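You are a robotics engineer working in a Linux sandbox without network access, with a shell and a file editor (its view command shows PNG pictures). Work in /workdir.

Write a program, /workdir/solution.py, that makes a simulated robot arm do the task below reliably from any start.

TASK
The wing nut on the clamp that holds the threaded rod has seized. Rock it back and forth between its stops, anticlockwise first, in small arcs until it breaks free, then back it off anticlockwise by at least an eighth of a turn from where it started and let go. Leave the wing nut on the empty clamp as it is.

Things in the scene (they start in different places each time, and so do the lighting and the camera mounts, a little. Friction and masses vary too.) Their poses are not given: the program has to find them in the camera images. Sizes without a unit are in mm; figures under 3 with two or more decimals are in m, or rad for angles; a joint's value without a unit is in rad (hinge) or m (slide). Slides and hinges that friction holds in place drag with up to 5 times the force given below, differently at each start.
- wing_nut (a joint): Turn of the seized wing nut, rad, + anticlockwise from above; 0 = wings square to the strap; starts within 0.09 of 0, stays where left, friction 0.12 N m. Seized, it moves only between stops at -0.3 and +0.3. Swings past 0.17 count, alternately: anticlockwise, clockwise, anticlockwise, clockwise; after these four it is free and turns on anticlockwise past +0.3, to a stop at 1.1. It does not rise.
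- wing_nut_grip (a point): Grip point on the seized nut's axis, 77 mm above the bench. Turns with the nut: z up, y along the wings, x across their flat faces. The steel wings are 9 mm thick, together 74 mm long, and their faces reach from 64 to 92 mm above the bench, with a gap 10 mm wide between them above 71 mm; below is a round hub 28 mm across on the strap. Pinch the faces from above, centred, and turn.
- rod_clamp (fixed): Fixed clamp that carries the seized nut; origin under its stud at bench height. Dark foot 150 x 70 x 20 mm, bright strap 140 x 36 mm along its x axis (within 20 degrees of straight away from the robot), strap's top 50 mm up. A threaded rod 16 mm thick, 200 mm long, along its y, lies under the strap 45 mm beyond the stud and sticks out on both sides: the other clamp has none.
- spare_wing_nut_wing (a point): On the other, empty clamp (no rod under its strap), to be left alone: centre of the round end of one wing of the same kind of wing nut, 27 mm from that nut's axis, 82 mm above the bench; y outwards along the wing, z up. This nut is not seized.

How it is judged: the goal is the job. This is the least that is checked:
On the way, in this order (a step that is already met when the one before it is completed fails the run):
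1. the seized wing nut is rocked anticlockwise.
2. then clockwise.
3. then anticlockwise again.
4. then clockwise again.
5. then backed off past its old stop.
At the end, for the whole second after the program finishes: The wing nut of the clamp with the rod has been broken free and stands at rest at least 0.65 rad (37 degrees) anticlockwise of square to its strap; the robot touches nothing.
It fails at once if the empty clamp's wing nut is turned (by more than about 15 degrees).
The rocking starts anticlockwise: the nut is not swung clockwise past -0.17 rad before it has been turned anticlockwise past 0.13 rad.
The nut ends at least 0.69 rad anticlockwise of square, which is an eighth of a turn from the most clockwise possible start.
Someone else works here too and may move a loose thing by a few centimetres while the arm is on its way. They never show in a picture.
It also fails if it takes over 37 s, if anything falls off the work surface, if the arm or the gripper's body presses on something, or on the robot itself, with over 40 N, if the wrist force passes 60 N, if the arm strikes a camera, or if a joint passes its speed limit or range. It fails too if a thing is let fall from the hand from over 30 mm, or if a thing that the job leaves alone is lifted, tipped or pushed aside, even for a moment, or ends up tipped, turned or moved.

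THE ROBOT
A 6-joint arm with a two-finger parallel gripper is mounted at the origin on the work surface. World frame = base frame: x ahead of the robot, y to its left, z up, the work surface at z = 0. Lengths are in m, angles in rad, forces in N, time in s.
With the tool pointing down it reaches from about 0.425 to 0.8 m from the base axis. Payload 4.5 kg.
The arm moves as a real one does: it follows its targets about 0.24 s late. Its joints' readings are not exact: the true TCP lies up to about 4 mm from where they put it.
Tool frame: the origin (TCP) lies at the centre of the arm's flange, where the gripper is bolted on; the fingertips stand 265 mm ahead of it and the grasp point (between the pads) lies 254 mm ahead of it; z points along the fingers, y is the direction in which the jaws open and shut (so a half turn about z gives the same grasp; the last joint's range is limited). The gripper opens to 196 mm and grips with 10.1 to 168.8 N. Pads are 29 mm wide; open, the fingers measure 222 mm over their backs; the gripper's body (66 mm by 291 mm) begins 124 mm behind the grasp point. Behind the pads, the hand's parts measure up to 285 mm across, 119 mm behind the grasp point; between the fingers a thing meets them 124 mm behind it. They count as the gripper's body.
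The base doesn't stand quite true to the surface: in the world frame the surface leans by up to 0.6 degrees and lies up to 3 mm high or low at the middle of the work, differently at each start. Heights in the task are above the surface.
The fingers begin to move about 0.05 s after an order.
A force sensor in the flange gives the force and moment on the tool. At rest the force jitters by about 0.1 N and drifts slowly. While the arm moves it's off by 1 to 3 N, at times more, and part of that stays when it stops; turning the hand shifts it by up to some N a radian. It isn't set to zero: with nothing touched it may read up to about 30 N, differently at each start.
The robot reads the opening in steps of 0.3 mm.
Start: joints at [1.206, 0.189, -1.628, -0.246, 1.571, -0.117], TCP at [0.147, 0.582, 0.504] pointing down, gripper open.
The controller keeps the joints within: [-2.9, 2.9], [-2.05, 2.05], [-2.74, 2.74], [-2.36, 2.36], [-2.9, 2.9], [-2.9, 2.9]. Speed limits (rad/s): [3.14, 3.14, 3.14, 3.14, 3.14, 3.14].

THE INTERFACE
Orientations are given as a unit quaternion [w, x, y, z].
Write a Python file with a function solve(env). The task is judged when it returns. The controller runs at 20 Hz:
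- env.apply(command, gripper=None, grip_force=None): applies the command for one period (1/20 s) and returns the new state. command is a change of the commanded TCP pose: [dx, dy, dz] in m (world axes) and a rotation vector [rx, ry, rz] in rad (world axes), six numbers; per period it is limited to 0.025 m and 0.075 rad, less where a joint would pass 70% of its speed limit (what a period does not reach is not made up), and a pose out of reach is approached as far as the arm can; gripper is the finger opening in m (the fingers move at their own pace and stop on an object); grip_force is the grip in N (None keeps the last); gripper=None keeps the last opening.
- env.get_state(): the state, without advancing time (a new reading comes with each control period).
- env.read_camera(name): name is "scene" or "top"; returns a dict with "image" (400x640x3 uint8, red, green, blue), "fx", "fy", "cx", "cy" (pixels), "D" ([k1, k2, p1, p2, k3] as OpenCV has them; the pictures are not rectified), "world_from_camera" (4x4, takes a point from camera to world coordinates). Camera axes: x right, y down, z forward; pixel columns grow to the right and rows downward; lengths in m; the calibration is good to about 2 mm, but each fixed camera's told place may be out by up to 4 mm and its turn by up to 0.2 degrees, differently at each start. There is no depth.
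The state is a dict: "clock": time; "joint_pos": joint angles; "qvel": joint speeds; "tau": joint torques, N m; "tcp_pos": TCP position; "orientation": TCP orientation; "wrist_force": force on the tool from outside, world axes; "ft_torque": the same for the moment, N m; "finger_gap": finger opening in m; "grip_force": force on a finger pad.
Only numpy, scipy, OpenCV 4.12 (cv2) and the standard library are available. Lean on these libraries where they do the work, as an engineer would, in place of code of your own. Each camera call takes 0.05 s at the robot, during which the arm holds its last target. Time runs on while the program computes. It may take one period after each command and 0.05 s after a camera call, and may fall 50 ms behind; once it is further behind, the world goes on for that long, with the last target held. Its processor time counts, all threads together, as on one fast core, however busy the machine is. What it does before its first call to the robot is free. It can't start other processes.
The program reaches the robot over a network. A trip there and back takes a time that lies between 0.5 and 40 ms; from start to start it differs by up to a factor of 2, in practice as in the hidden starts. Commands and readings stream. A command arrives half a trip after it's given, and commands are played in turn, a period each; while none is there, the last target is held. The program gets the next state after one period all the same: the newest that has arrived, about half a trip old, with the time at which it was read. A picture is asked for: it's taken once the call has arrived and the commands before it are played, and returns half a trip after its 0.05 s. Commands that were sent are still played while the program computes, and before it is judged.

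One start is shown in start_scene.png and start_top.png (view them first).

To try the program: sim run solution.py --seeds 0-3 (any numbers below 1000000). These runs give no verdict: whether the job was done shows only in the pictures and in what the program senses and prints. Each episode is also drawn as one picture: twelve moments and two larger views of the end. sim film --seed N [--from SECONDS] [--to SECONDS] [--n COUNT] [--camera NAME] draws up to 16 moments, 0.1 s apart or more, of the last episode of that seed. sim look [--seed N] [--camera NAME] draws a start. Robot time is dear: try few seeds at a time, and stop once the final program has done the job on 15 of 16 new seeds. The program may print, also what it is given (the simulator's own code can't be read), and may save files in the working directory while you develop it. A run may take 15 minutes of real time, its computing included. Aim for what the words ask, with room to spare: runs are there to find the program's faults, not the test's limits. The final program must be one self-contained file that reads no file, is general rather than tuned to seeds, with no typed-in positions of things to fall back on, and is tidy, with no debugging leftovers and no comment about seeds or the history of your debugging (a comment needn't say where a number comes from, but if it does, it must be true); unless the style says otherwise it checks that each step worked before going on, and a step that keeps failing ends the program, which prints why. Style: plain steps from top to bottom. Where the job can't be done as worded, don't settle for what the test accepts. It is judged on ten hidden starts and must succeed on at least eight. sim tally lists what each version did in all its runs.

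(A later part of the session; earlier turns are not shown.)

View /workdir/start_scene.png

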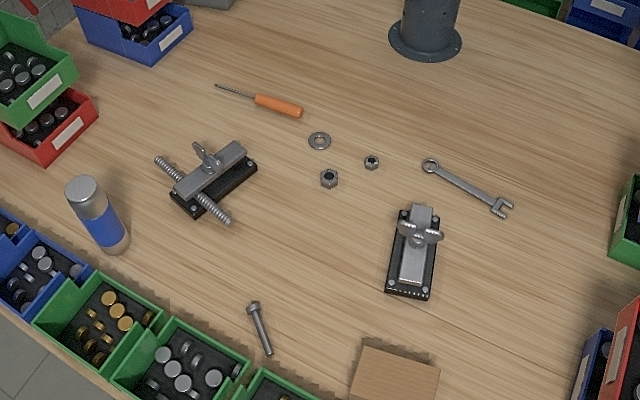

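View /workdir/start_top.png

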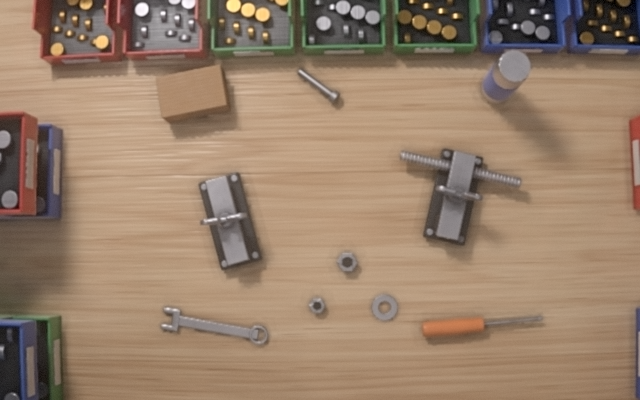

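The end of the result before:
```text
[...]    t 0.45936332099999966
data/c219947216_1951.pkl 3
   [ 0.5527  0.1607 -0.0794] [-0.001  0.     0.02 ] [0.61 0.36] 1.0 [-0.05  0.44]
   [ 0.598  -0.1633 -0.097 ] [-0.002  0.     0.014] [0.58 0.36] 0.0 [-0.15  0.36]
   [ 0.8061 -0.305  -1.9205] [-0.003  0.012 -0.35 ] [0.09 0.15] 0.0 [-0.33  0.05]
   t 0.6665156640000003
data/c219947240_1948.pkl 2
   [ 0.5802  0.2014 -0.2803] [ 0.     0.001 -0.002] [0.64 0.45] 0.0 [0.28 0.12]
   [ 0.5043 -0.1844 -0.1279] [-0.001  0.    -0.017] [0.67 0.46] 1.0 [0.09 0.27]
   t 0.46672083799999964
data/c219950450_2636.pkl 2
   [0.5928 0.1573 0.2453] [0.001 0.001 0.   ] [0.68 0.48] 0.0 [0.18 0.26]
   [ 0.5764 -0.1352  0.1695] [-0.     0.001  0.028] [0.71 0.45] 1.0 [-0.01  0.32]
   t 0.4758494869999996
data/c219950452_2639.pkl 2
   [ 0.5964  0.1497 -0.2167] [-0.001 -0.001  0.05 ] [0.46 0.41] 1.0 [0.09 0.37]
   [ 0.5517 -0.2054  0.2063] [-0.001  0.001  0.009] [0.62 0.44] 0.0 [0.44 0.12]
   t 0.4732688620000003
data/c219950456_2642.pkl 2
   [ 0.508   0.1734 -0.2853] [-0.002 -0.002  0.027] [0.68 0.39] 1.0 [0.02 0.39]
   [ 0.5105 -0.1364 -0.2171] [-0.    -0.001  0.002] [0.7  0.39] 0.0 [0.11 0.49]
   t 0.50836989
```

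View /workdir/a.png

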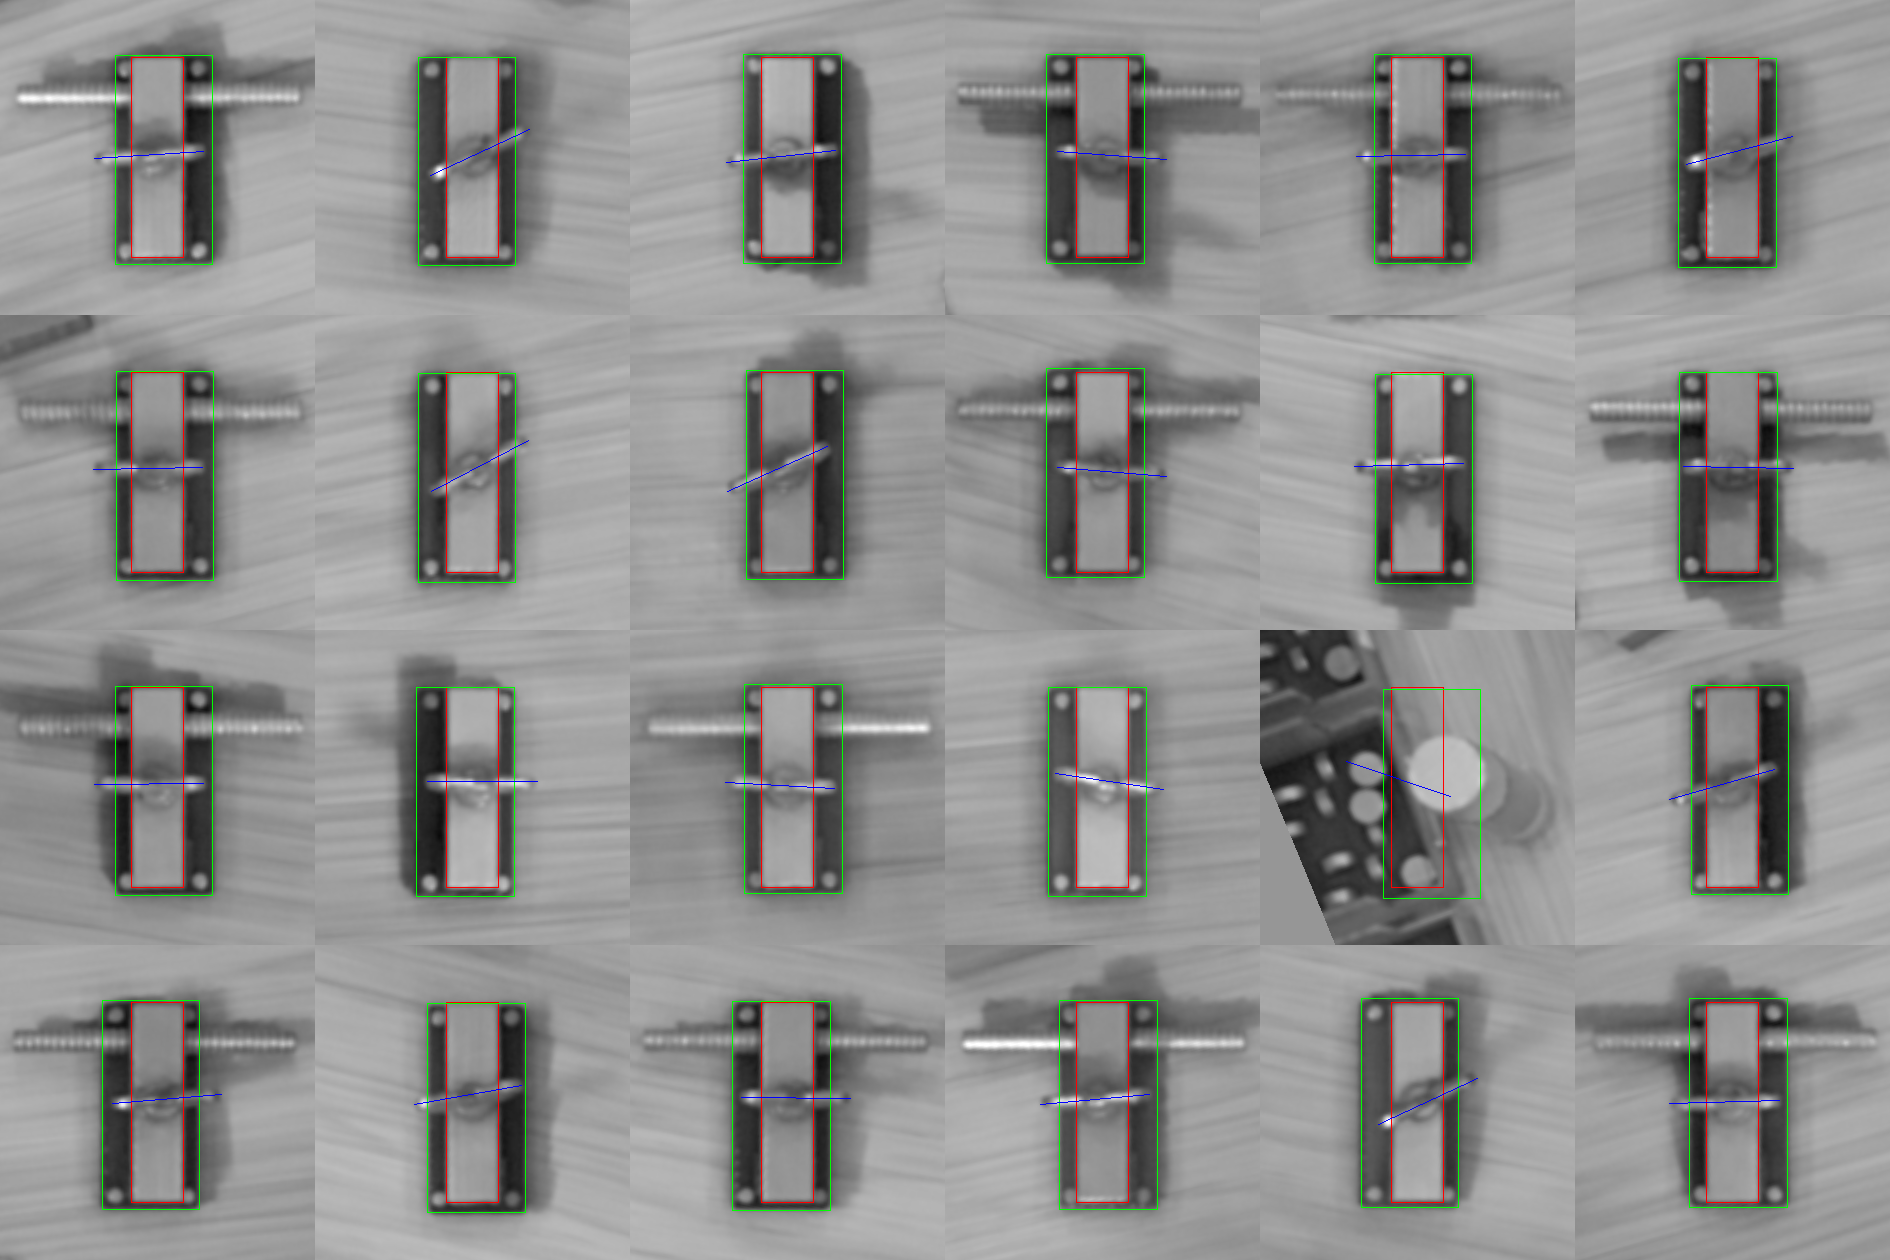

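```bash
cd /workdir; python3 - <<'E'
import pickle,numpy as np,cv2
d=pickle.load(open('data/c0_1061.pkl','rb'))
def tri(a,b):
    A=np.zeros((3,3));B=np.zeros(3)
    for n,uv in(('top',a),('scene',b)):
        c=d[n][0];K=np.array([[c['fx'],0,c['cx']],[0,c['fy'],c['cy']],[0,0,1]])
        x=cv2.undistortPoints(np.array([[uv]],float),K,c['D'])[0,0];T=c['world_from_camera']
        r=T[:3,:3]@[*x,1];r/=np.linalg.norm(r);M=np.eye(3)-np.outer(r,r);A+=M;B+=M@T[:3,3]
    return np.linalg.solve(A,B)
print(tri((463,73),(128,177)))
E
cat > exp1.py <<'E'
import sys; sys.path.insert(0,'/workdir')
E
cat vis.py > exp1.py; cat >> exp1.py <<'E'
from scipy.spatial.transform import Rotation as R
import pickle
def rot(s): return R.from_quat(s['orientation'],scalar_first=True)
def down(yaw): return R.from_euler('z',yaw)*R.from_euler('x',np.pi)
def solve(env):
    P=Picture(env.read_camera('top'))
    cl=[fit_clamp(P,p) for p in clamp_candidates(P)]
    pose=max(cl,key=lambda p:rod_cover(P,p)); print(pose,nut_turn(P,pose))
    s=env.get_state(); L=[]
    st=dict(p=s['tcp_pos'].copy(),R=rot(s),tag='')
    st['yaw']=st['R'].as_euler('xyz')[2]
    def go(p,yaw,g=None,f=None):
        r=down(yaw); s=env.apply(np.r_[p-st['p'],(r*st['R'].inv()).as_rotvec()],g,f)
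        st.update(p=np.array(p),R=r,yaw=yaw); L.append(dict(s,cp=np.array(p),cy=yaw,tag=st['tag'])); return s
    def hold(n,g=None,f=None):
        for i in range(n): s=go(st['p'],st['yaw'],g,f)
        return s
    def move(p,yaw,T):
        a=st['p'];A=np.array([np.hypot(*a[:2]),np.arctan2(a[1],a[0]),a[2],st['yaw']]);B=np.array([np.hypot(*p[:2]),np.arctan2(p[1],p[0]),p[2],yaw])
        n=int(T*20)
        for i in range(1,n+1):
            u=(1-np.cos(np.pi*i/n))/2;c=A+(B-A)*u
            go(np.array([c[0]*np.cos(c[1]),c[0]*np.sin(c[1]),c[2]]),c[3])
    st['tag']='travel'; hold(1,0.11,10.1)
    move(np.r_[pose[:2],0.48],pose[2],2.5)
    st['tag']='down'; move(np.r_[pose[:2],0.254+0.083],pose[2],1.3); hold(12)
    st['tag']='ends'; hold(25,0.0,10.1)
    st['tag']='ends_open'; hold(12,0.1)
    st['tag']='turn'; move(st['p'],pose[2]-np.pi/2,1.8); hold(10)
    st['tag']='faces'; hold(35,0.0,10.1)
    ex=np.array([np.cos(pose[2]),np.sin(pose[2]),0])
    st['tag']='sweep'; p0=st['p'].copy()
    for x in np.r_[np.linspace(0,.004,20),np.linspace(.004,-.004,40),np.linspace(-.004,0,20)]: go(p0+x*ex,st['yaw'])
    st['tag']='open'; s=hold(15,0.06); f0=s['wrist_force']
    st['tag']='probe'
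    for i in range(80):
        s=go(st['p']-[0,0,.0005],st['yaw'])
        if s['wrist_force'][2]-f0[2]>5: break
    st['tag']='probehold'; hold(10)
    st['tag']='up'; move(st['p']+[0,0,.08],st['yaw'],1)
    pickle.dump((pose,L),open('/workdir/log1.pkl','wb'))
E
sim run exp1.py --seeds 0-0; cat > pl.py <<'E'
import pickle,sys,numpy as np
from scipy.spatial.transform import Rotation as R
pose,L=pickle.load(open(sys.argv[1],'rb'))
np.set_printoptions(suppress=True,linewidth=200,formatter={'float':lambda x:'%7.2f'%x})
M=R.from_euler('z',-pose[2]).as_matrix();o=np.r_[pose[:2],.254]
for s in L[::int(sys.argv[2])]:
    e=R.from_quat(s['orientation'],scalar_first=True).as_euler('xyz')
    print('%5.2f %-9s'%(s['clock'],s['tag']),M@(s['cp']-o)*1e3,M@(s['tcp_pos']-o)*1e3,'%.3f %.3f'%(s['cy']-pose[2],e[2]-pose[2]),M@s['wrist_force'],M@s['ft_torque'],'%.1f %.1f'%(s['finger_gap']*1e3,s['grip_force']))
E
python3 pl.py log1.pkl 2
```

```text
[ 0.73369749 -0.191441    0.16837012]
seed 0: ran (20.12 s, 0.05 s of it while the program computed)
  peaks (forces smoothed over 0.04 s; joint_speed as a share of its limit): {'wrist_N': 47.73, 'joint_speed': 0.42}
  printed:
    [ 0.56779157  0.15547523 -0.29680893] (np.float64(0.0700000000000005), np.float32(0.36607927))
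seed 0 drawn, picture: /workdir/pics/film_13_0.png
1 run
 0.16 travel    [-526.92  284.43  249.28] [-526.91  284.42  249.28] 1.620 1.620 [   1.75    8.47  -12.73] [   0.26   -0.19   -0.08] 196.6 0.0
 0.26 travel    [-524.42  284.50  249.19] [-526.91  284.42  249.29] 1.613 1.620 [   1.77    8.53  -12.58] [   0.26   -0.19   -0.08] 184.5 0.0
 0.36 travel    [-516.97  284.65  248.92] [-526.48  284.47  249.43] 1.594 1.619 [   1.04    8.21  -12.58] [   0.25   -0.10   -0.08] 163.5 0.0
 0.46 travel    [-504.69  284.71  248.47] [-523.48  284.63  249.64] 1.563 1.611 [   0.12    7.73  -12.83] [   0.24   -0.04   -0.07] 141.4 0.0
 0.56 travel    [-487.77  284.38  247.84] [-516.82  284.76  249.46] 1.520 1.594 [  -0.28    8.76  -13.21] [   0.26   -0.04   -0.07] 119.2 0.0
 0.66 travel    [-466.52  283.28  247.06] [-505.94  284.82  249.04] 1.465 1.566 [   0.05    8.87  -12.41] [   0.26   -0.04   -0.08] 111.1 0.0
 0.76 travel    [-441.33  280.99  246.13] [-490.72  284.58  248.46] 1.400 1.527 [  -0.28    7.61  -12.58] [   0.25   -0.06   -0.06] 110.1 0.0
 0.86 travel    [-412.69  277.07  245.06] [-471.31  283.70  247.73] 1.326 1.477 [   2.17    7.63  -12.90] [   0.25   -0.10   -0.07] 110.1 0.0
 0.96 travel    [-381.19  271.12  243.88] [-448.02  281.82  246.87] 1.244 1.418 [   1.23    8.65  -13.28] [   0.29   -0.12   -0.09] 110.1 0.0
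 1.06 travel    [-347.53  262.78  242.60] [-421.19  278.51  245.90] 1.155 1.348 [   1.89    9.44  -12.70] [   0.26   -0.12   -0.08] 110.1 0.0
 1.16 travel    [-312.44  251.83  241.24] [-391.30  273.35  244.76] 1.060 1.271 [   3.04    8.98  -12.40] [   0.27   -0.15   -0.08] 110.1 0.0
 1.26 travel    [-276.72  238.15  239.82] [-359.02  266.00  243.54] 0.962 1.185 [   3.50    9.03  -12.48] [   0.28   -0.19   -0.08] 110.1 0.0
 1.36 travel    [-241.16  221.82  238.37] [-325.02  256.18  242.24] 0.861 1.095 [   3.68   10.32  -13.56] [   0.27   -0.21   -0.09] 110.1 0.0
 1.46 travel    [-206.53  203.05  236.91] [-290.08  243.73  240.88] 0.759 0.999 [   5.71    8.21  -13.45] [   0.24   -0.27   -0.09] 110.1 0.0
 1.56 travel    [-173.50  182.22  235.46] [-254.96  228.66  239.45] 0.658 0.901 [   4.86    8.44  -12.67] [   0.22   -0.27   -0.09] 110.1 0.0
 1.66 travel    [-142.69  159.86  234.04] [-220.43  211.11  238.02] 0.560 0.801 [   6.57    8.19  -12.71] [   0.21   -0.30   -0.08] 110.1 0.0
 1.76 travel    [-114.55  136.61  232.69] [-187.18  191.40  236.57] 0.465 0.701 [   6.95    7.64  -13.89] [   0.16   -0.33   -0.09] 110.1 0.0
 1.86 travel    [ -89.42  113.16  231.40] [-155.87  169.97  235.17] 0.376 0.603 [   8.84    6.12  -13.03] [   0.14   -0.35   -0.10] 110.1 0.0
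 1.96 travel    [ -67.48   90.28  230.22] [-126.98  147.41  233.79] 0.294 0.508 [   9.24    5.47  -13.02] [   0.09   -0.37   -0.09] 110.1 0.0
 2.06 travel    [ -48.81   68.71  229.16] [-100.92  124.41  232.50] 0.220 0.418 [   8.70    4.94  -13.04] [   0.03   -0.36   -0.08] 110.1 0.0
 2.16 travel    [ -33.36   49.13  228.22] [ -77.91  101.65  231.30] 0.155 0.334 [   8.82    4.68  -13.43] [   0.02   -0.39   -0.08] 110.1 0.0
 2.26 travel    [ -21.04   32.20  227.44] [ -58.09   79.88  230.19] 0.100 0.257 [   9.26    4.20  -12.37] [  -0.03   -0.35   -0.08] 110.1 0.0
 2.36 travel    [ -11.68   18.44  226.82] [ -41.46   59.80  229.22] 0.057 0.190 [   8.71    3.29  -13.55] [  -0.07   -0.35   -0.08] 110.1 0.0
 2.46 travel    [  -5.14    8.30  226.37] [ -27.95   42.02  228.38] 0.025 0.132 [   9.44    2.89  -13.36] [  -0.08   -0.36   -0.08] 110.1 0.0
 2.56 travel    [  -1.28    2.09  226.09] [ -17.44   27.19  227.71] 0.006 0.084 [   9.78    2.37  -12.54] [  -0.10   -0.38   -0.08] 110.1 0.0
 2.66 travel    [   0.00   -0.00  226.00] [  -9.86   15.83  227.19] -0.000 0.049 [   9.36    1.97  -12.93] [  -0.13   -0.35   -0.08] 110.1 0.0
 2.76 down      [   0.00   -0.00  223.92] [  -5.02    8.24  226.84] -0.000 0.025 [   9.86    2.40  -13.30] [  -0.12   -0.34   -0.08] 110.1 0.0
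 2.86 down      [   0.00   -0.00  217.81] [  -2.50    4.02  226.35] -0.000 0.012 [   9.06    1.80  -12.49] [  -0.10   -0.30   -0.08] 110.1 0.0
 2.96 down      [   0.00   -0.00  208.02] [  -1.45    1.90  224.67] -0.000 0.006 [   9.38    2.57  -11.15] [  -0.05   -0.30   -0.08] 110.1 0.0
 3.06 down      [   0.00   -0.00  195.12] [  -0.80    0.98  219.22] -0.000 0.003 [  10.28    2.78  -11.76] [  -0.03   -0.31   -0.08] 110.1 0.0
 3.16 down      [   0.00   -0.00  179.85] [  -0.33    0.62  210.27] -0.000 0.001 [   9.15    1.76  -12.35] [  -0.06   -0.28   -0.08] 110.1 0.0
 3.26 down      [   0.00   -0.00  163.12] [  -0.02    0.49  198.66] -0.000 0.001 [   9.40    2.65  -11.61] [  -0.03   -0.27   -0.08] 110.1 0.0
 3.36 down      [   0.00   -0.00  145.88] [   0.21    0.46  184.83] 0.000 0.000 [   8.86    1.02  -12.27] [  -0.06   -0.27   -0.08] 110.1 0.0
 3.46 down      [   0.00   -0.00  129.15] [   0.36    0.49  169.32] 0.000 0.000 [   8.61    2.87  -11.42] [  -0.02   -0.26   -0.07] 110.1 0.0
 3.56 down      [  -0.00    0.00  113.88] [   0.46    0.52  152.99] 0.000 0.000 [   9.73    1.34  -12.90] [  -0.05   -0.29   -0.08] 110.1 0.0
 3.66 down      [  -0.00    0.00  100.98] [   0.49    0.50  136.84] 0.000 0.000 [   9.11    1.79  -13.13] [  -0.04   -0.29   -0.08] 110.1 0.0
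 3.76 down      [  -0.00    0.00   91.19] [   0.40    0.47  121.71] 0.000 0.000 [   9.39    2.24  -12.58] [  -0.03   -0.28   -0.07] 110.1 0.0
 3.86 down      [  -0.00    0.00   85.08] [   0.28    0.41  108.56] 0.000 0.000 [   9.08    1.79  -12.81] [  -0.04   -0.27   -0.06] 110.1 0.0
 3.96 down      [  -0.00    0.00   83.00] [   0.12    0.32   98.09] 0.000 0.000 [   8.63    2.30  -13.11] [  -0.04   -0.27   -0.07] 110.1 0.0
 4.06 down      [  -0.00    0.00   83.00] [   0.03    0.25   90.99] 0.000 0.000 [   8.85    2.74  -12.86] [  -0.02   -0.27   -0.07] 110.1 0.0
 4.16 down      [  -0.00    0.00   83.00] [   0.01    0.20   87.16] 0.000 0.000 [   9.40    2.04  -12.85] [  -0.02   -0.28   -0.08] 110.1 0.0
 4.26 down      [  -0.00    0.00   83.00] [   0.02    0.17   85.36] 0.000 0.000 [  10.03    2.18  -12.63] [  -0.03   -0.31   -0.08] 110.1 0.0
 4.36 down      [  -0.00    0.00   83.00] [   0.02    0.17   84.49] 0.000 0.000 [   9.29    2.23  -13.35] [  -0.04   -0.29   -0.07] 110.1 0.0
 4.46 down      [  -0.00    0.00   83.00] [   0.03    0.13   84.04] 0.000 -0.000 [   9.30    2.16  -13.03] [  -0.05   -0.29   -0.07] 110.1 0.0
 4.56 down      [  -0.00    0.00   83.00] [   0.01    0.13   83.79] 0.000 0.000 [   9.41    2.34  -12.92] [  -0.04   -0.28   -0.07] 110.1 0.0
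 4.66 ends      [  -0.00    0.00   83.00] [   0.02    0.12   83.68] 0.000 -0.000 [   9.18    1.99  -12.67] [  -0.06   -0.27   -0.08] 106.3 0.0
 4.76 ends      [  -0.00    0.00   83.00] [   0.01    0.12   83.60] 0.000 -0.000 [   9.17    2.02  -12.92] [  -0.05   -0.27   -0.08] 87.7 0.0
 4.86 ends      [  -0.00    0.00   83.00] [   0.02    0.05   83.56] 0.000 -0.000 [   6.45    2.89  -10.87] [   0.08    0.37   -0.10] 73.6 12.0
 4.96 ends      [  -0.00    0.00   83.00] [   0.03    0.06   83.55] 0.000 -0.000 [   7.19    2.53  -11.06] [   0.09    0.25   -0.08] 73.6 9.8
 5.06 ends      [  -0.00    0.00   83.00] [   0.02    0.06   83.54] 0.000 -0.000 [   7.13    2.52  -11.14] [   0.09    0.25   -0.08] 73.6 10.1
 5.16 ends      [  -0.00    0.00   83.00] [   0.01    0.06   83.55] 0.000 -0.000 [   6.98    2.37  -11.05] [   0.09    0.24   -0.08] 73.6 10.1
 5.26 ends      [  -0.00    0.00   83.00] [   0.02    0.06   83.55] 0.000 -0.000 [   7.14    2.43  -10.94] [   0.08    0.26   -0.08] 73.6 10.1
 5.36 ends      [  -0.00    0.00   83.00] [   0.02    0.05   83.54] 0.000 -0.000 [   7.07    2.49  -10.76] [   0.09    0.25   -0.09] 73.6 10.1
 5.46 ends      [  -0.00    0.00   83.00] [   0.02    0.06   83.53] 0.000 -0.000 [   7.11    2.22  -10.99] [   0.09    0.26   -0.08] 73.6 10.1
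 5.56 ends      [  -0.00    0.00   83.00] [   0.02    0.06   83.54] 0.000 -0.000 [   7.23    2.43  -10.95] [   0.09    0.25   -0.09] 73.6 10.1
 5.66 ends      [  -0.00    0.00   83.00] [   0.03    0.05   83.53] 0.000 -0.000 [   7.03    2.35  -10.10] [   0.04    0.35   -0.08] 73.6 10.1
 5.76 ends      [  -0.00    0.00   83.00] [   0.03    0.06   83.53] 0.000 -0.000 [   6.65    2.07   -9.77] [  -0.01    0.42   -0.08] 73.6 10.1
 5.86 ends_open [  -0.00    0.00   83.00] [   0.02    0.07   83.52] 0.000 -0.000 [   6.56    2.23   -9.60] [  -0.01    0.42   -0.09] 73.6 10.1
 5.96 ends_open [  -0.00    0.00   83.00] [   0.05    0.05   83.37] 0.000 -0.000 [   9.00    2.03  -13.08] [  -0.05   -0.27   -0.08] 85.7 0.0
 6.06 ends_open [  -0.00    0.00   83.00] [   0.05    0.06   83.31] 0.000 -0.000 [   9.16    1.99  -12.82] [  -0.05   -0.28   -0.08] 98.0 0.0
 6.16 ends_open [  -0.00    0.00   83.00] [   0.06    0.05   83.33] 0.000 -0.000 [   9.18    2.09  -12.88] [  -0.04   -0.28   -0.07] 99.8 0.0
 6.26 ends_open [  -0.00    0.00   83.00] [   0.05    0.06   83.32] 0.000 -0.000 [   9.14    2.09  -12.92] [  -0.04   -0.28   -0.08] 100.0 0.0
 6.36 ends_open [  -0.00    0.00   83.00] [   0.07    0.05   83.33] 0.000 -0.000 [   9.17    2.04  -13.00] [  -0.04   -0.28   -0.08] 100.0 0.0
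 6.46 turn      [  -0.00    0.00   83.00] [   0.05    0.07   83.33] -0.003 -0.000 [   9.13    1.96  -12.98] [  -0.05   -0.28   -0.07] 100.0 0.0
 6.56 turn      [  -0.00    0.00   83.00] [   0.07    0.05   83.33] -0.027 -0.001 [   9.04    1.78  -13.05] [  -0.05   -0.28   -0.08] 100.0 0.0
 6.66 turn      [  -0.00    0.00   83.00] [   0.06    0.06   83.33] -0.074 -0.009 [   9.20    2.52  -12.58] [  -0.04   -0.27   -0.07] 100.0 0.0
 6.76 turn      [  -0.00    0.00   83.00] [   0.06    0.05   83.31] -0.142 -0.032 [   8.54    2.14  -12.53] [  -0.03   -0.25   -0.06] 100.0 0.0
 6.86 turn      [  -0.00    0.00   83.00] [   0.07    0.06   83.33] -0.230 -0.072 [   8.83    2.00  -12.51] [  -0.03   -0.25   -0.07] 100.0 0.0
 6.96 turn      [  -0.00    0.00   83.00] [   0.05    0.06   83.32] -0.335 -0.132 [   8.62    0.79  -12.25] [  -0.07   -0.26   -0.06] 100.0 0.0
 7.06 turn      [  -0.00    0.00   83.00] [   0.06    0.07   83.32] -0.453 -0.211 [   8.58    0.73  -12.14] [  -0.07   -0.23   -0.06] 100.0 0.0
 7.16 turn      [  -0.00    0.00   83.00] [   0.06    0.06   83.33] -0.582 -0.306 [   9.18    0.63  -11.36] [  -0.09   -0.24   -0.06] 100.0 0.0
 7.26 turn      [  -0.00    0.00   83.00] [   0.06    0.06   83.33] -0.717 -0.416 [   8.64   -0.28  -12.91] [  -0.10   -0.22   -0.06] 100.0 0.0
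 7.36 turn      [  -0.00    0.00   83.00] [   0.07    0.05   83.34] -0.854 -0.537 [   8.42   -1.26  -12.21] [  -0.11   -0.19   -0.05] 100.0 0.0
 7.46 turn      [  -0.00    0.00   83.00] [   0.06    0.06   83.32] -0.989 -0.666 [   7.88   -1.73  -12.52] [  -0.13   -0.18   -0.06] 100.0 0.0
 7.56 turn      [  -0.00    0.00   83.00] [   0.06    0.05   83.32] -1.117 -0.798 [   7.49   -2.15  -12.26] [  -0.14   -0.15   -0.05] 100.0 0.0
 7.66 turn      [  -0.00    0.00   83.00] [   0.06    0.06   83.32] -1.236 -0.930 [   6.81   -3.43  -12.56] [  -0.16   -0.13   -0.06] 100.0 0.0
 7.76 turn      [  -0.00    0.00   83.00] [   0.03    0.06   83.22] -1.341 -1.057 [   6.08   -3.49  -12.03] [  -0.15   -0.10   -0.05] 100.0 0.0
 7.86 turn      [  -0.00    0.00   83.00] [   0.03    0.04   83.18] -1.429 -1.177 [   6.20   -4.25  -11.59] [  -0.15   -0.09   -0.05] 100.0 0.0
 7.96 turn      [  -0.00    0.00   83.00] [   0.02    0.04   83.14] -1.497 -1.284 [   4.09   -5.06  -12.38] [  -0.16   -0.02   -0.06] 100.0 0.0
 8.06 turn      [  -0.00    0.00   83.00] [   0.01    0.04   83.10] -1.544 -1.376 [   4.48   -4.35  -12.65] [  -0.13   -0.03   -0.06] 100.0 0.0
 8.16 turn      [  -0.00    0.00   83.00] [   0.00    0.04   83.06] -1.568 -1.450 [   3.58   -5.11  -12.58] [  -0.14   -0.01   -0.05] 100.0 0.0
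 8.26 turn      [  -0.00    0.00   83.00] [   0.00    0.03   83.05] -1.571 -1.504 [   3.41   -5.29  -12.22] [  -0.15    0.01   -0.06] 100.0 0.0
 8.36 turn      [  -0.00    0.00   83.00] [  -0.00    0.02   83.01] -1.571 -1.538 [   3.09   -5.89  -11.93] [  -0.15   -0.01   -0.05] 100.0 0.0
 8.46 turn      [  -0.00    0.00   83.00] [  -0.02    0.02   82.89] -1.571 -1.555 [   2.74   -5.10  -12.10] [  -0.14    0.02   -0.04] 100.0 0.0
 8.56 turn      [  -0.00    0.00   83.00] [  -0.05    0.01   82.81] -1.571 -1.564 [   2.88   -4.78  -12.12] [  -0.12    0.01   -0.03] 100.0 0.0
 8.66 turn      [  -0.00    0.00   83.00] [  -0.06    0.00   82.76] -1.571 -1.568 [   2.75   -5.27  -12.60] [  -0.14    0.02   -0.03] 100.0 0.0
 8.76 faces     [  -0.00    0.00   83.00] [  -0.02    0.03   82.81] -1.571 -1.569 [   2.96   -4.83  -12.43] [  -0.13    0.01   -0.04] 100.0 0.0
 8.86 faces     [  -0.00    0.00   83.00] [   0.02    0.04   83.00] -1.571 -1.570 [   2.75   -5.00  -12.60] [  -0.12    0.02   -0.04] 87.9 0.0
 8.96 faces     [  -0.00    0.00   83.00] [   0.03    0.05   83.22] -1.571 -1.571 [   2.79   -5.14  -12.46] [  -0.13    0.02   -0.03] 67.0 0.0
 9.06 faces     [  -0.00    0.00   83.00] [   0.04    0.04   83.35] -1.571 -1.571 [   2.37   -5.28  -12.61] [  -0.14    0.02   -0.04] 44.9 0.0
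 9.16 faces     [  -0.00    0.00   83.00] [   0.04    0.04   83.43] -1.571 -1.571 [   2.57   -5.23  -12.56] [  -0.14    0.03   -0.04] 22.7 0.0
 9.26 faces     [  -0.00    0.00   83.00] [  -0.38    0.08   83.10] -1.571 -1.571 [ -17.67  -12.91    2.34] [  -1.99    5.77    0.25] 17.1 10.4
 9.36 faces     [  -0.00    0.00   83.00] [  -0.42    0.07   83.08] -1.571 -1.571 [ -17.44  -12.46    1.89] [  -1.95    5.75    0.25] 16.9 10.4
 9.46 faces     [  -0.00    0.00   83.00] [  -0.43    0.07   83.09] -1.571 -1.571 [ -17.35  -12.51    1.92] [  -1.95    5.76    0.25] 16.9 10.4
 9.56 faces     [  -0.00    0.00   83.00] [  -0.43    0.08   83.10] -1.571 -1.571 [ -17.32  -12.36    1.98] [  -1.94    5.76    0.26] 16.9 10.4
 9.66 faces     [  -0.00    0.00   83.00] [  -0.43    0.07   83.08] -1.571 -1.571 [ -17.31  -12.71    1.85] [  -1.95    5.74    0.26] 16.9 10.4
 9.76 faces     [  -0.00    0.00   83.00] [  -0.44    0.07   83.09] -1.571 -1.571 [ -17.37  -12.75    1.94] [  -1.94    5.75    0.25] 16.9 10.4
 9.86 faces     [  -0.00    0.00   83.00] [  -0.43    0.07   83.09] -1.571 -1.571 [ -17.60  -12.67    1.78] [  -1.94    5.75    0.26] 16.9 10.4
 9.96 faces     [  -0.00    0.00   83.00] [  -0.43    0.07   83.10] -1.571 -1.571 [ -17.25  -12.68    1.99] [  -1.95    5.75    0.25] 16.9 10.4
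10.06 faces     [  -0.00    0.00   83.00] [  -0.43    0.07   83.09] -1.571 -1.571 [ -17.14  -12.38    1.99] [  -1.95    5.75    0.26] 16.9 10.4
10.16 faces     [  -0.00    0.00   83.00] [  -0.43    0.07   83.09] -1.571 -1.571 [ -17.29  -12.55    1.99] [  -1.95    5.75    0.24] 16.9 10.4
10.26 faces     [  -0.00    0.00   83.00] [  -0.44    0.08   83.09] -1.571 -1.571 [ -17.51  -12.64    1.98] [  -1.95    5.76    0.24] 16.9 10.4
10.36 faces     [  -0.00    0.00   83.00] [  -0.43    0.08   83.09] -1.571 -1.571 [ -17.25  -12.74    1.99] [  -1.94    5.75    0.24] 16.9 10.4
10.46 faces     [  -0.00    0.00   83.00] [  -0.44    0.07   83.09] -1.571 -1.571 [ -17.32  -12.71    2.11] [  -1.96    5.75    0.25] 16.9 10.4
10.56 sweep     [   0.21    0.00   83.00] [  -0.43    0.07   83.11] -1.571 -1.571 [ -17.52  -12.60    2.08] [  -1.95    5.75    0.25] 16.9 10.4
10.66 sweep     [   0.63    0.00   83.00] [  -0.43    0.07   83.08] -1.571 -1.571 [ -17.09  -12.66    1.94] [  -1.94    5.74    0.24] 16.9 10.4
10.76 sweep     [   1.05    0.00   83.00] [  -0.44    0.07   83.08] -1.571 -1.571 [ -17.44  -12.76    3.08] [  -1.93    5.76    0.25] 16.9 10.4
10.86 sweep     [   1.47    0.00   83.00] [  -0.40    0.09   83.10] -1.571 -1.571 [ -17.37  -12.71    2.53] [  -1.99    5.76    0.25] 16.9 10.4
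10.96 sweep     [   1.89    0.00   83.00] [  -0.32    0.14   83.11] -1.571 -1.571 [ -17.36  -12.90   -0.16] [  -2.07    5.73    0.26] 16.9 10.4
11.06 sweep     [   2.32    0.00   83.00] [  -0.11    0.21   83.12] -1.571 -1.570 [ -17.36  -14.58    0.09] [  -2.51    5.76    0.28] 17.1 10.5
11.16 sweep     [   2.74    0.00   83.00] [   0.26    0.22   83.12] -1.571 -1.570 [ -17.91  -14.72   -0.34] [  -2.55    5.76    0.28] 17.9 10.5
11.26 sweep     [   3.16    0.00   83.00] [   0.68    0.21   83.11] -1.571 -1.570 [ -17.96  -15.09   -0.42] [  -2.56    5.77    0.27] 18.6 10.5
11.36 sweep     [   3.58    0.00   83.00] [   1.08    0.22   83.11] -1.571 -1.570 [ -18.32  -14.80   -0.70] [  -2.56    5.77    0.28] 19.4 10.5
11.46 sweep     [   4.00    0.00   83.00] [   1.51    0.22   83.12] -1.571 -1.570 [ -17.71  -14.70   -0.75] [  -2.55    5.77    0.28] 20.4 10.5
11.56 sweep     [   3.79    0.00   83.00] [   1.92    0.21   83.09] -1.571 -1.570 [ -18.08  -14.56   -0.59] [  -2.54    5.78    0.28] 21.2 10.5
11.66 sweep     [   3.38    0.00   83.00] [   2.17    0.21   83.12] -1.571 -1.570 [ -17.99  -14.43   -0.49] [  -2.54    5.77    0.29] 21.7 10.5
11.76 sweep     [   2.97    0.00   83.00] [   2.20    0.21   83.10] -1.571 -1.570 [ -18.12  -14.31   -0.64] [  -2.54    5.79    0.28] 21.7 10.5
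11.86 sweep     [   2.56    0.00   83.00] [   2.19    0.21   83.10] -1.571 -1.570 [ -18.02  -14.14   -0.48] [  -2.53    5.79    0.30] 21.7 10.5
11.96 sweep     [   2.15    0.00   83.00] [   2.18    0.21   83.11] -1.571 -1.570 [ -17.88  -13.95    0.55] [  -2.42    5.81    0.28] 21.7 10.5
12.06 sweep     [   1.74    0.00   83.00] [   2.10    0.19   83.07] -1.571 -1.570 [ -17.65  -12.92    2.65] [  -2.11    5.79    0.28] 21.4 10.4
12.16 sweep     [   1.33    0.00   83.00] [   1.85    0.09   83.06] -1.571 -1.570 [ -17.70  -11.75    2.43] [  -1.80    5.79    0.26] 20.9 10.4
12.26 sweep     [   0.92    0.00   83.00] [   1.48    0.08   83.06] -1.571 -1.570 [ -17.88  -11.50    2.48] [  -1.78    5.81    0.25] 20.2 10.4
12.36 sweep     [   0.51    0.00   83.00] [   1.09    0.06   83.06] -1.571 -1.570 [ -17.92  -11.47    2.55] [  -1.76    5.80    0.26] 19.4 10.4
12.46 sweep     [   0.10    0.00   83.00] [   0.68    0.06   83.06] -1.571 -1.570 [ -18.13  -11.49    2.53] [  -1.76    5.79    0.26] 18.6 10.4
12.56 sweep     [  -0.31    0.00   83.00] [   0.27    0.07   83.08] -1.571 -1.570 [ -17.64  -11.29    2.63] [  -1.76    5.78    0.26] 17.9 10.4
12.66 sweep     [  -0.72    0.00   83.00] [  -0.15    0.08   83.06] -1.571 -1.570 [ -17.14  -11.13    2.88] [  -1.76    5.75    0.25] 17.1 10.4
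12.76 sweep     [  -1.13    0.00   83.00] [  -0.55    0.07   83.06] -1.571 -1.570 [ -17.32  -11.15    2.82] [  -1.74    5.76    0.26] 16.1 10.4
12.86 sweep     [  -1.54    0.00   83.00] [  -0.95    0.06   83.06] -1.571 -1.570 [ -17.10  -11.24    2.57] [  -1.75    5.73    0.25] 15.4 10.4
12.96 sweep     [  -1.95    0.00   83.00] [  -1.37    0.07   83.08] -1.571 -1.570 [ -16.80  -11.48    2.91] [  -1.76    5.73    0.25] 14.6 10.4
13.06 sweep     [  -2.36    0.00   83.00] [  -1.78    0.07   83.06] -1.571 -1.570 [ -16.65  -11.44    2.73] [  -1.76    5.71    0.24] 13.9 10.4
13.16 sweep     [  -2.77    0.00   83.00] [  -2.19    0.07   83.07] -1.571 -1.570 [ -16.74  -11.42    2.87] [  -1.76    5.70    0.25] 12.9 10.4
13.26 sweep     [  -3.18    0.00   83.00] [  -2.60    0.07   83.06] -1.571 -1.570 [ -16.83  -11.68    2.63] [  -1.77    5.70    0.23] 12.1 10.4
13.36 sweep     [  -3.59    0.00   83.00] [  -3.01    0.06   83.07] -1.571 -1.570 [ -17.24  -11.83    2.78] [  -1.78    5.71    0.23] 11.3 10.4
13.46 sweep     [  -4.00    0.00   83.00] [  -3.34    0.04   83.12] -1.571 -1.570 [ -13.63  -11.04   -0.77] [  -1.61    4.58    0.22] 10.8 10.3
13.56 sweep     [  -3.79    0.00   83.00] [  -3.54   -0.04   83.13] -1.571 -1.570 [  -9.05   -9.82   -4.82] [  -1.25    3.30    0.23] 10.8 10.3
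13.66 sweep     [  -3.37    0.00   83.00] [  -3.64   -0.08   83.17] -1.571 -1.571 [  -6.93   -9.20   -6.45] [  -1.06    2.80    0.24] 10.8 10.3
13.76 sweep     [  -2.95    0.00   83.00] [  -3.65   -0.09   83.17] -1.571 -1.571 [  -7.23   -9.17   -6.54] [  -1.07    2.83    0.23] 10.8 10.3
13.86 sweep     [  -2.53    0.00   83.00] [  -3.65   -0.07   83.18] -1.571 -1.570 [  -7.26   -9.37   -6.58] [  -1.07    2.83    0.23] 10.8 10.3
13.96 sweep     [  -2.11    0.00   83.00] [  -3.63   -0.08   83.17] -1.571 -1.571 [  -8.62   -9.81   -7.08] [  -1.22    3.13    0.23] 10.8 10.3
14.06 sweep     [  -1.68    0.00   83.00] [  -3.57   -0.04   83.20] -1.571 -1.571 [  -9.88  -10.26   -8.07] [  -1.41    3.50    0.24] 10.8 10.3
14.16 sweep     [  -1.26    0.00   83.00] [  -3.40    0.06   83.15] -1.571 -1.570 [ -13.79  -12.40   -4.01] [  -2.00    4.65    0.24] 10.8 10.4
14.26 sweep     [  -0.84    0.00   83.00] [  -3.20    0.14   83.12] -1.571 -1.571 [ -17.80  -14.31   -0.36] [  -2.50    5.71    0.25] 11.1 10.5
14.36 sweep     [  -0.42    0.00   83.00] [  -2.88    0.20   83.11] -1.571 -1.570 [ -17.81  -14.55   -0.51] [  -2.56    5.71    0.25] 11.6 10.5
14.46 sweep     [  -0.00    0.00   83.00] [  -2.49    0.21   83.11] -1.571 -1.570 [ -17.56  -14.82   -0.48] [  -2.57    5.72    0.25] 12.3 10.5
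14.56 open      [  -0.00    0.00   83.00] [  -1.73    0.18   83.47] -1.571 -1.571 [   2.35   -6.47  -13.85] [  -0.25    0.03   -0.04] 16.6 0.0
14.66 open      [  -0.00    0.00   83.00] [  -0.68    0.28   84.54] -1.571 -1.571 [   2.75   -5.36  -13.12] [  -0.13   -0.00   -0.05] 35.3 0.0
14.76 open      [  -0.00    0.00   83.00] [  -0.35    0.20   84.16] -1.571 -1.571 [   2.62   -5.26  -13.60] [  -0.15    0.04   -0.05] 54.9 0.0
14.86 open      [  -0.00    0.00   83.00] [  -0.18    0.14   83.84] -1.571 -1.571 [   2.56   -5.34  -13.24] [  -0.14    0.02   -0.04] 59.5 0.0
14.96 open      [  -0.00    0.00   83.00] [  -0.09    0.13   83.67] -1.571 -1.571 [   2.61   -5.03  -13.15] [  -0.13    0.03   -0.04] 60.0 0.0
15.06 open      [  -0.00    0.00   83.00] [  -0.04    0.12   83.57] -1.571 -1.571 [   2.54   -4.95  -13.17] [  -0.14    0.03   -0.04] 60.0 0.0
15.16 open      [  -0.00    0.00   83.00] [  -0.01    0.10   83.53] -1.571 -1.571 [   2.52   -5.25  -13.15] [  -0.15    0.03   -0.05] 60.0 0.0
15.26 probe     [  -0.00    0.00   82.50] [   0.00    0.11   83.51] -1.571 -1.571 [   2.46   -5.36  -12.96] [  -0.14    0.03   -0.04] 60.0 0.0
15.36 probe     [  -0.00    0.00   81.50] [   0.03    0.13   83.44] -1.571 -1.571 [   2.61   -5.47  -13.03] [  -0.15    0.03   -0.04] 60.0 0.0
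15.46 probe     [  -0.00    0.00   80.50] [   0.18    0.19   83.23] -1.571 -1.571 [   2.43   -5.25  -12.80] [  -0.15    0.04   -0.05] 60.0 0.0
15.56 probe     [  -0.00    0.00   79.50] [   0.31    0.24   82.75] -1.571 -1.571 [   2.60   -5.95  -12.77] [  -0.15    0.03   -0.05] 60.0 0.0
15.66 probe     [  -0.00    0.00   78.50] [   0.22    0.21   81.69] -1.571 -1.571 [   3.53   -5.02  -13.34] [  -0.13   -0.00   -0.04] 60.0 0.0
15.76 probe     [  -0.00    0.00   77.50] [   0.12    0.19   80.57] -1.571 -1.571 [   3.56   -4.50  -12.74] [  -0.11    0.01   -0.03] 60.0 0.0
15.86 probe     [  -0.00    0.00   76.50] [   0.08    0.15   79.50] -1.571 -1.571 [   2.47   -4.93  -12.73] [  -0.13    0.04   -0.04] 60.0 0.0
15.96 probe     [  -0.00    0.00   75.50] [   0.06    0.12   78.46] -1.571 -1.571 [   2.49   -4.45  -12.64] [  -0.11    0.03   -0.03] 60.0 0.0
16.06 probe     [  -0.00    0.00   74.50] [   0.03    0.12   77.44] -1.571 -1.571 [   2.79   -4.70  -12.59] [  -0.12    0.02   -0.04] 60.0 0.0
16.16 probe     [  -0.00    0.00   73.50] [   0.03    0.11   76.43] -1.571 -1.571 [   2.40   -4.65  -12.66] [  -0.13    0.03   -0.04] 60.0 0.0
16.26 probe     [  -0.00    0.00   72.50] [   0.01    0.12   75.42] -1.571 -1.571 [   2.51   -4.90  -12.14] [  -0.12    0.03   -0.05] 60.0 0.0
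16.36 probe     [  -0.00    0.00   71.50] [   0.01    0.12   74.41] -1.571 -1.571 [   2.24   -5.23  -12.02] [  -0.13    0.04   -0.04] 60.0 0.0
16.46 probe     [  -0.00    0.00   70.50] [   0.01    0.11   73.40] -1.571 -1.571 [   2.66   -5.20  -12.26] [  -0.14    0.03   -0.03] 60.0 0.0
16.56 probe     [  -0.00    0.00   69.50] [   0.01    0.11   72.40] -1.571 -1.571 [   2.83   -4.95  -12.57] [  -0.13    0.01   -0.04] 60.0 0.0
16.66 probe     [  -0.00    0.00   68.50] [   0.02    0.11   71.41] -1.571 -1.571 [   2.46   -4.75  -12.51] [  -0.12    0.03   -0.04] 60.0 0.0
16.76 probe     [  -0.00    0.00   67.50] [   0.00    0.11   70.40] -1.571 -1.571 [   2.27   -4.57  -12.82] [  -0.12    0.04   -0.04] 60.0 0.0
16.86 probe     [  -0.00    0.00   66.50] [   0.01    0.10   69.40] -1.571 -1.571 [   2.80   -4.86  -12.56] [  -0.12    0.02   -0.04] 60.0 0.0
16.96 probe     [  -0.00    0.00   65.50] [   0.01    0.11   68.42] -1.571 -1.571 [   2.88   -5.65  -12.79] [  -0.14    0.02   -0.04] 60.0 0.0
17.06 probe     [  -0.00    0.00   64.50] [   0.01    0.11   67.42] -1.571 -1.571 [   3.04   -5.06  -12.00] [  -0.13    0.02   -0.04] 60.0 0.0
17.16 probe     [  -0.00    0.00   63.50] [   0.01    0.11   66.40] -1.571 -1.571 [   2.63   -5.15  -12.00] [  -0.14    0.01   -0.04] 60.0 0.0
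17.26 probe     [  -0.00    0.00   62.50] [   0.02    0.10   65.41] -1.571 -1.571 [   2.77   -5.36  -12.40] [  -0.13    0.01   -0.05] 60.0 0.0
17.36 probehold [  -0.00    0.00   62.00] [  -0.06    0.07   65.13] -1.571 -1.570 [ -15.14  -15.81   16.47] [  -2.85    6.27    0.43] 60.2 14.5
17.46 probehold [  -0.00    0.00   62.00] [  -0.08    0.05   65.16] -1.571 -1.569 [ -17.73  -19.23   23.50] [  -3.74    7.25    0.51] 61.0 18.1
17.56 probehold [  -0.00    0.00   62.00] [   0.03    0.05   65.23] -1.571 -1.569 [ -17.95  -20.50   25.23] [  -4.00    7.38    0.53] 62.0 19.3
17.66 probehold [  -0.00    0.00   62.00] [   0.08    0.06   65.24] -1.571 -1.569 [ -18.28  -20.84   26.37] [  -4.14    7.47    0.55] 62.5 19.9
17.76 probehold [  -0.00    0.00   62.00] [   0.12    0.04   65.24] -1.571 -1.569 [ -18.41  -20.59   26.97] [  -4.11    7.49    0.56] 62.7 20.2
17.86 up        [  -0.00    0.00   62.49] [   0.15    0.03   65.27] -1.571 -1.569 [ -18.42  -20.41   26.96] [  -4.15    7.52    0.55] 62.7 20.3
17.96 up        [  -0.00    0.00   66.36] [   0.15    0.03   65.25] -1.571 -1.569 [ -18.30  -20.57   26.80] [  -4.11    7.52    0.55] 62.7 20.2
18.06 up        [  -0.00    0.00   73.72] [  -0.05   -0.01   65.23] -1.571 -1.569 [ -11.38  -11.87   12.03] [  -1.83    4.95    0.27] 61.2 12.6
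18.16 up        [  -0.00    0.00   83.84] [  -0.21   -0.09   66.17] -1.571 -1.570 [   2.54   -5.13  -15.00] [  -0.14    0.05   -0.04] 60.2 0.0
18.26 up        [  -0.00    0.00   95.74] [  -0.10   -0.04   71.96] -1.571 -1.570 [   2.43   -5.67  -14.07] [  -0.15    0.04   -0.05] 60.0 0.0
18.36 up        [  -0.00    0.00  108.26] [   0.14    0.08   81.31] -1.571 -1.570 [   2.59   -5.52  -12.85] [  -0.14    0.02   -0.05] 60.0 0.0
18.46 up        [  -0.00    0.00  120.16] [   0.29    0.15   92.13] -1.571 -1.570 [   3.15   -5.23  -13.03] [  -0.13   -0.01   -0.04] 60.0 0.0
18.56 up        [  -0.00    0.00  130.28] [   0.36    0.19  103.56] -1.571 -1.570 [   1.78   -5.46  -12.70] [  -0.14    0.04   -0.04] 60.0 0.0
18.66 up        [  -0.00    0.00  137.64] [   0.41    0.20  114.82] -1.571 -1.570 [   2.67   -4.78  -13.64] [  -0.12    0.04   -0.04] 60.0 0.0
18.76 up        [  -0.00    0.00  141.51] [   0.37    0.19  124.83] -1.571 -1.570 [   2.75   -4.88  -12.43] [  -0.12    0.02   -0.04] 60.0 0.0
```

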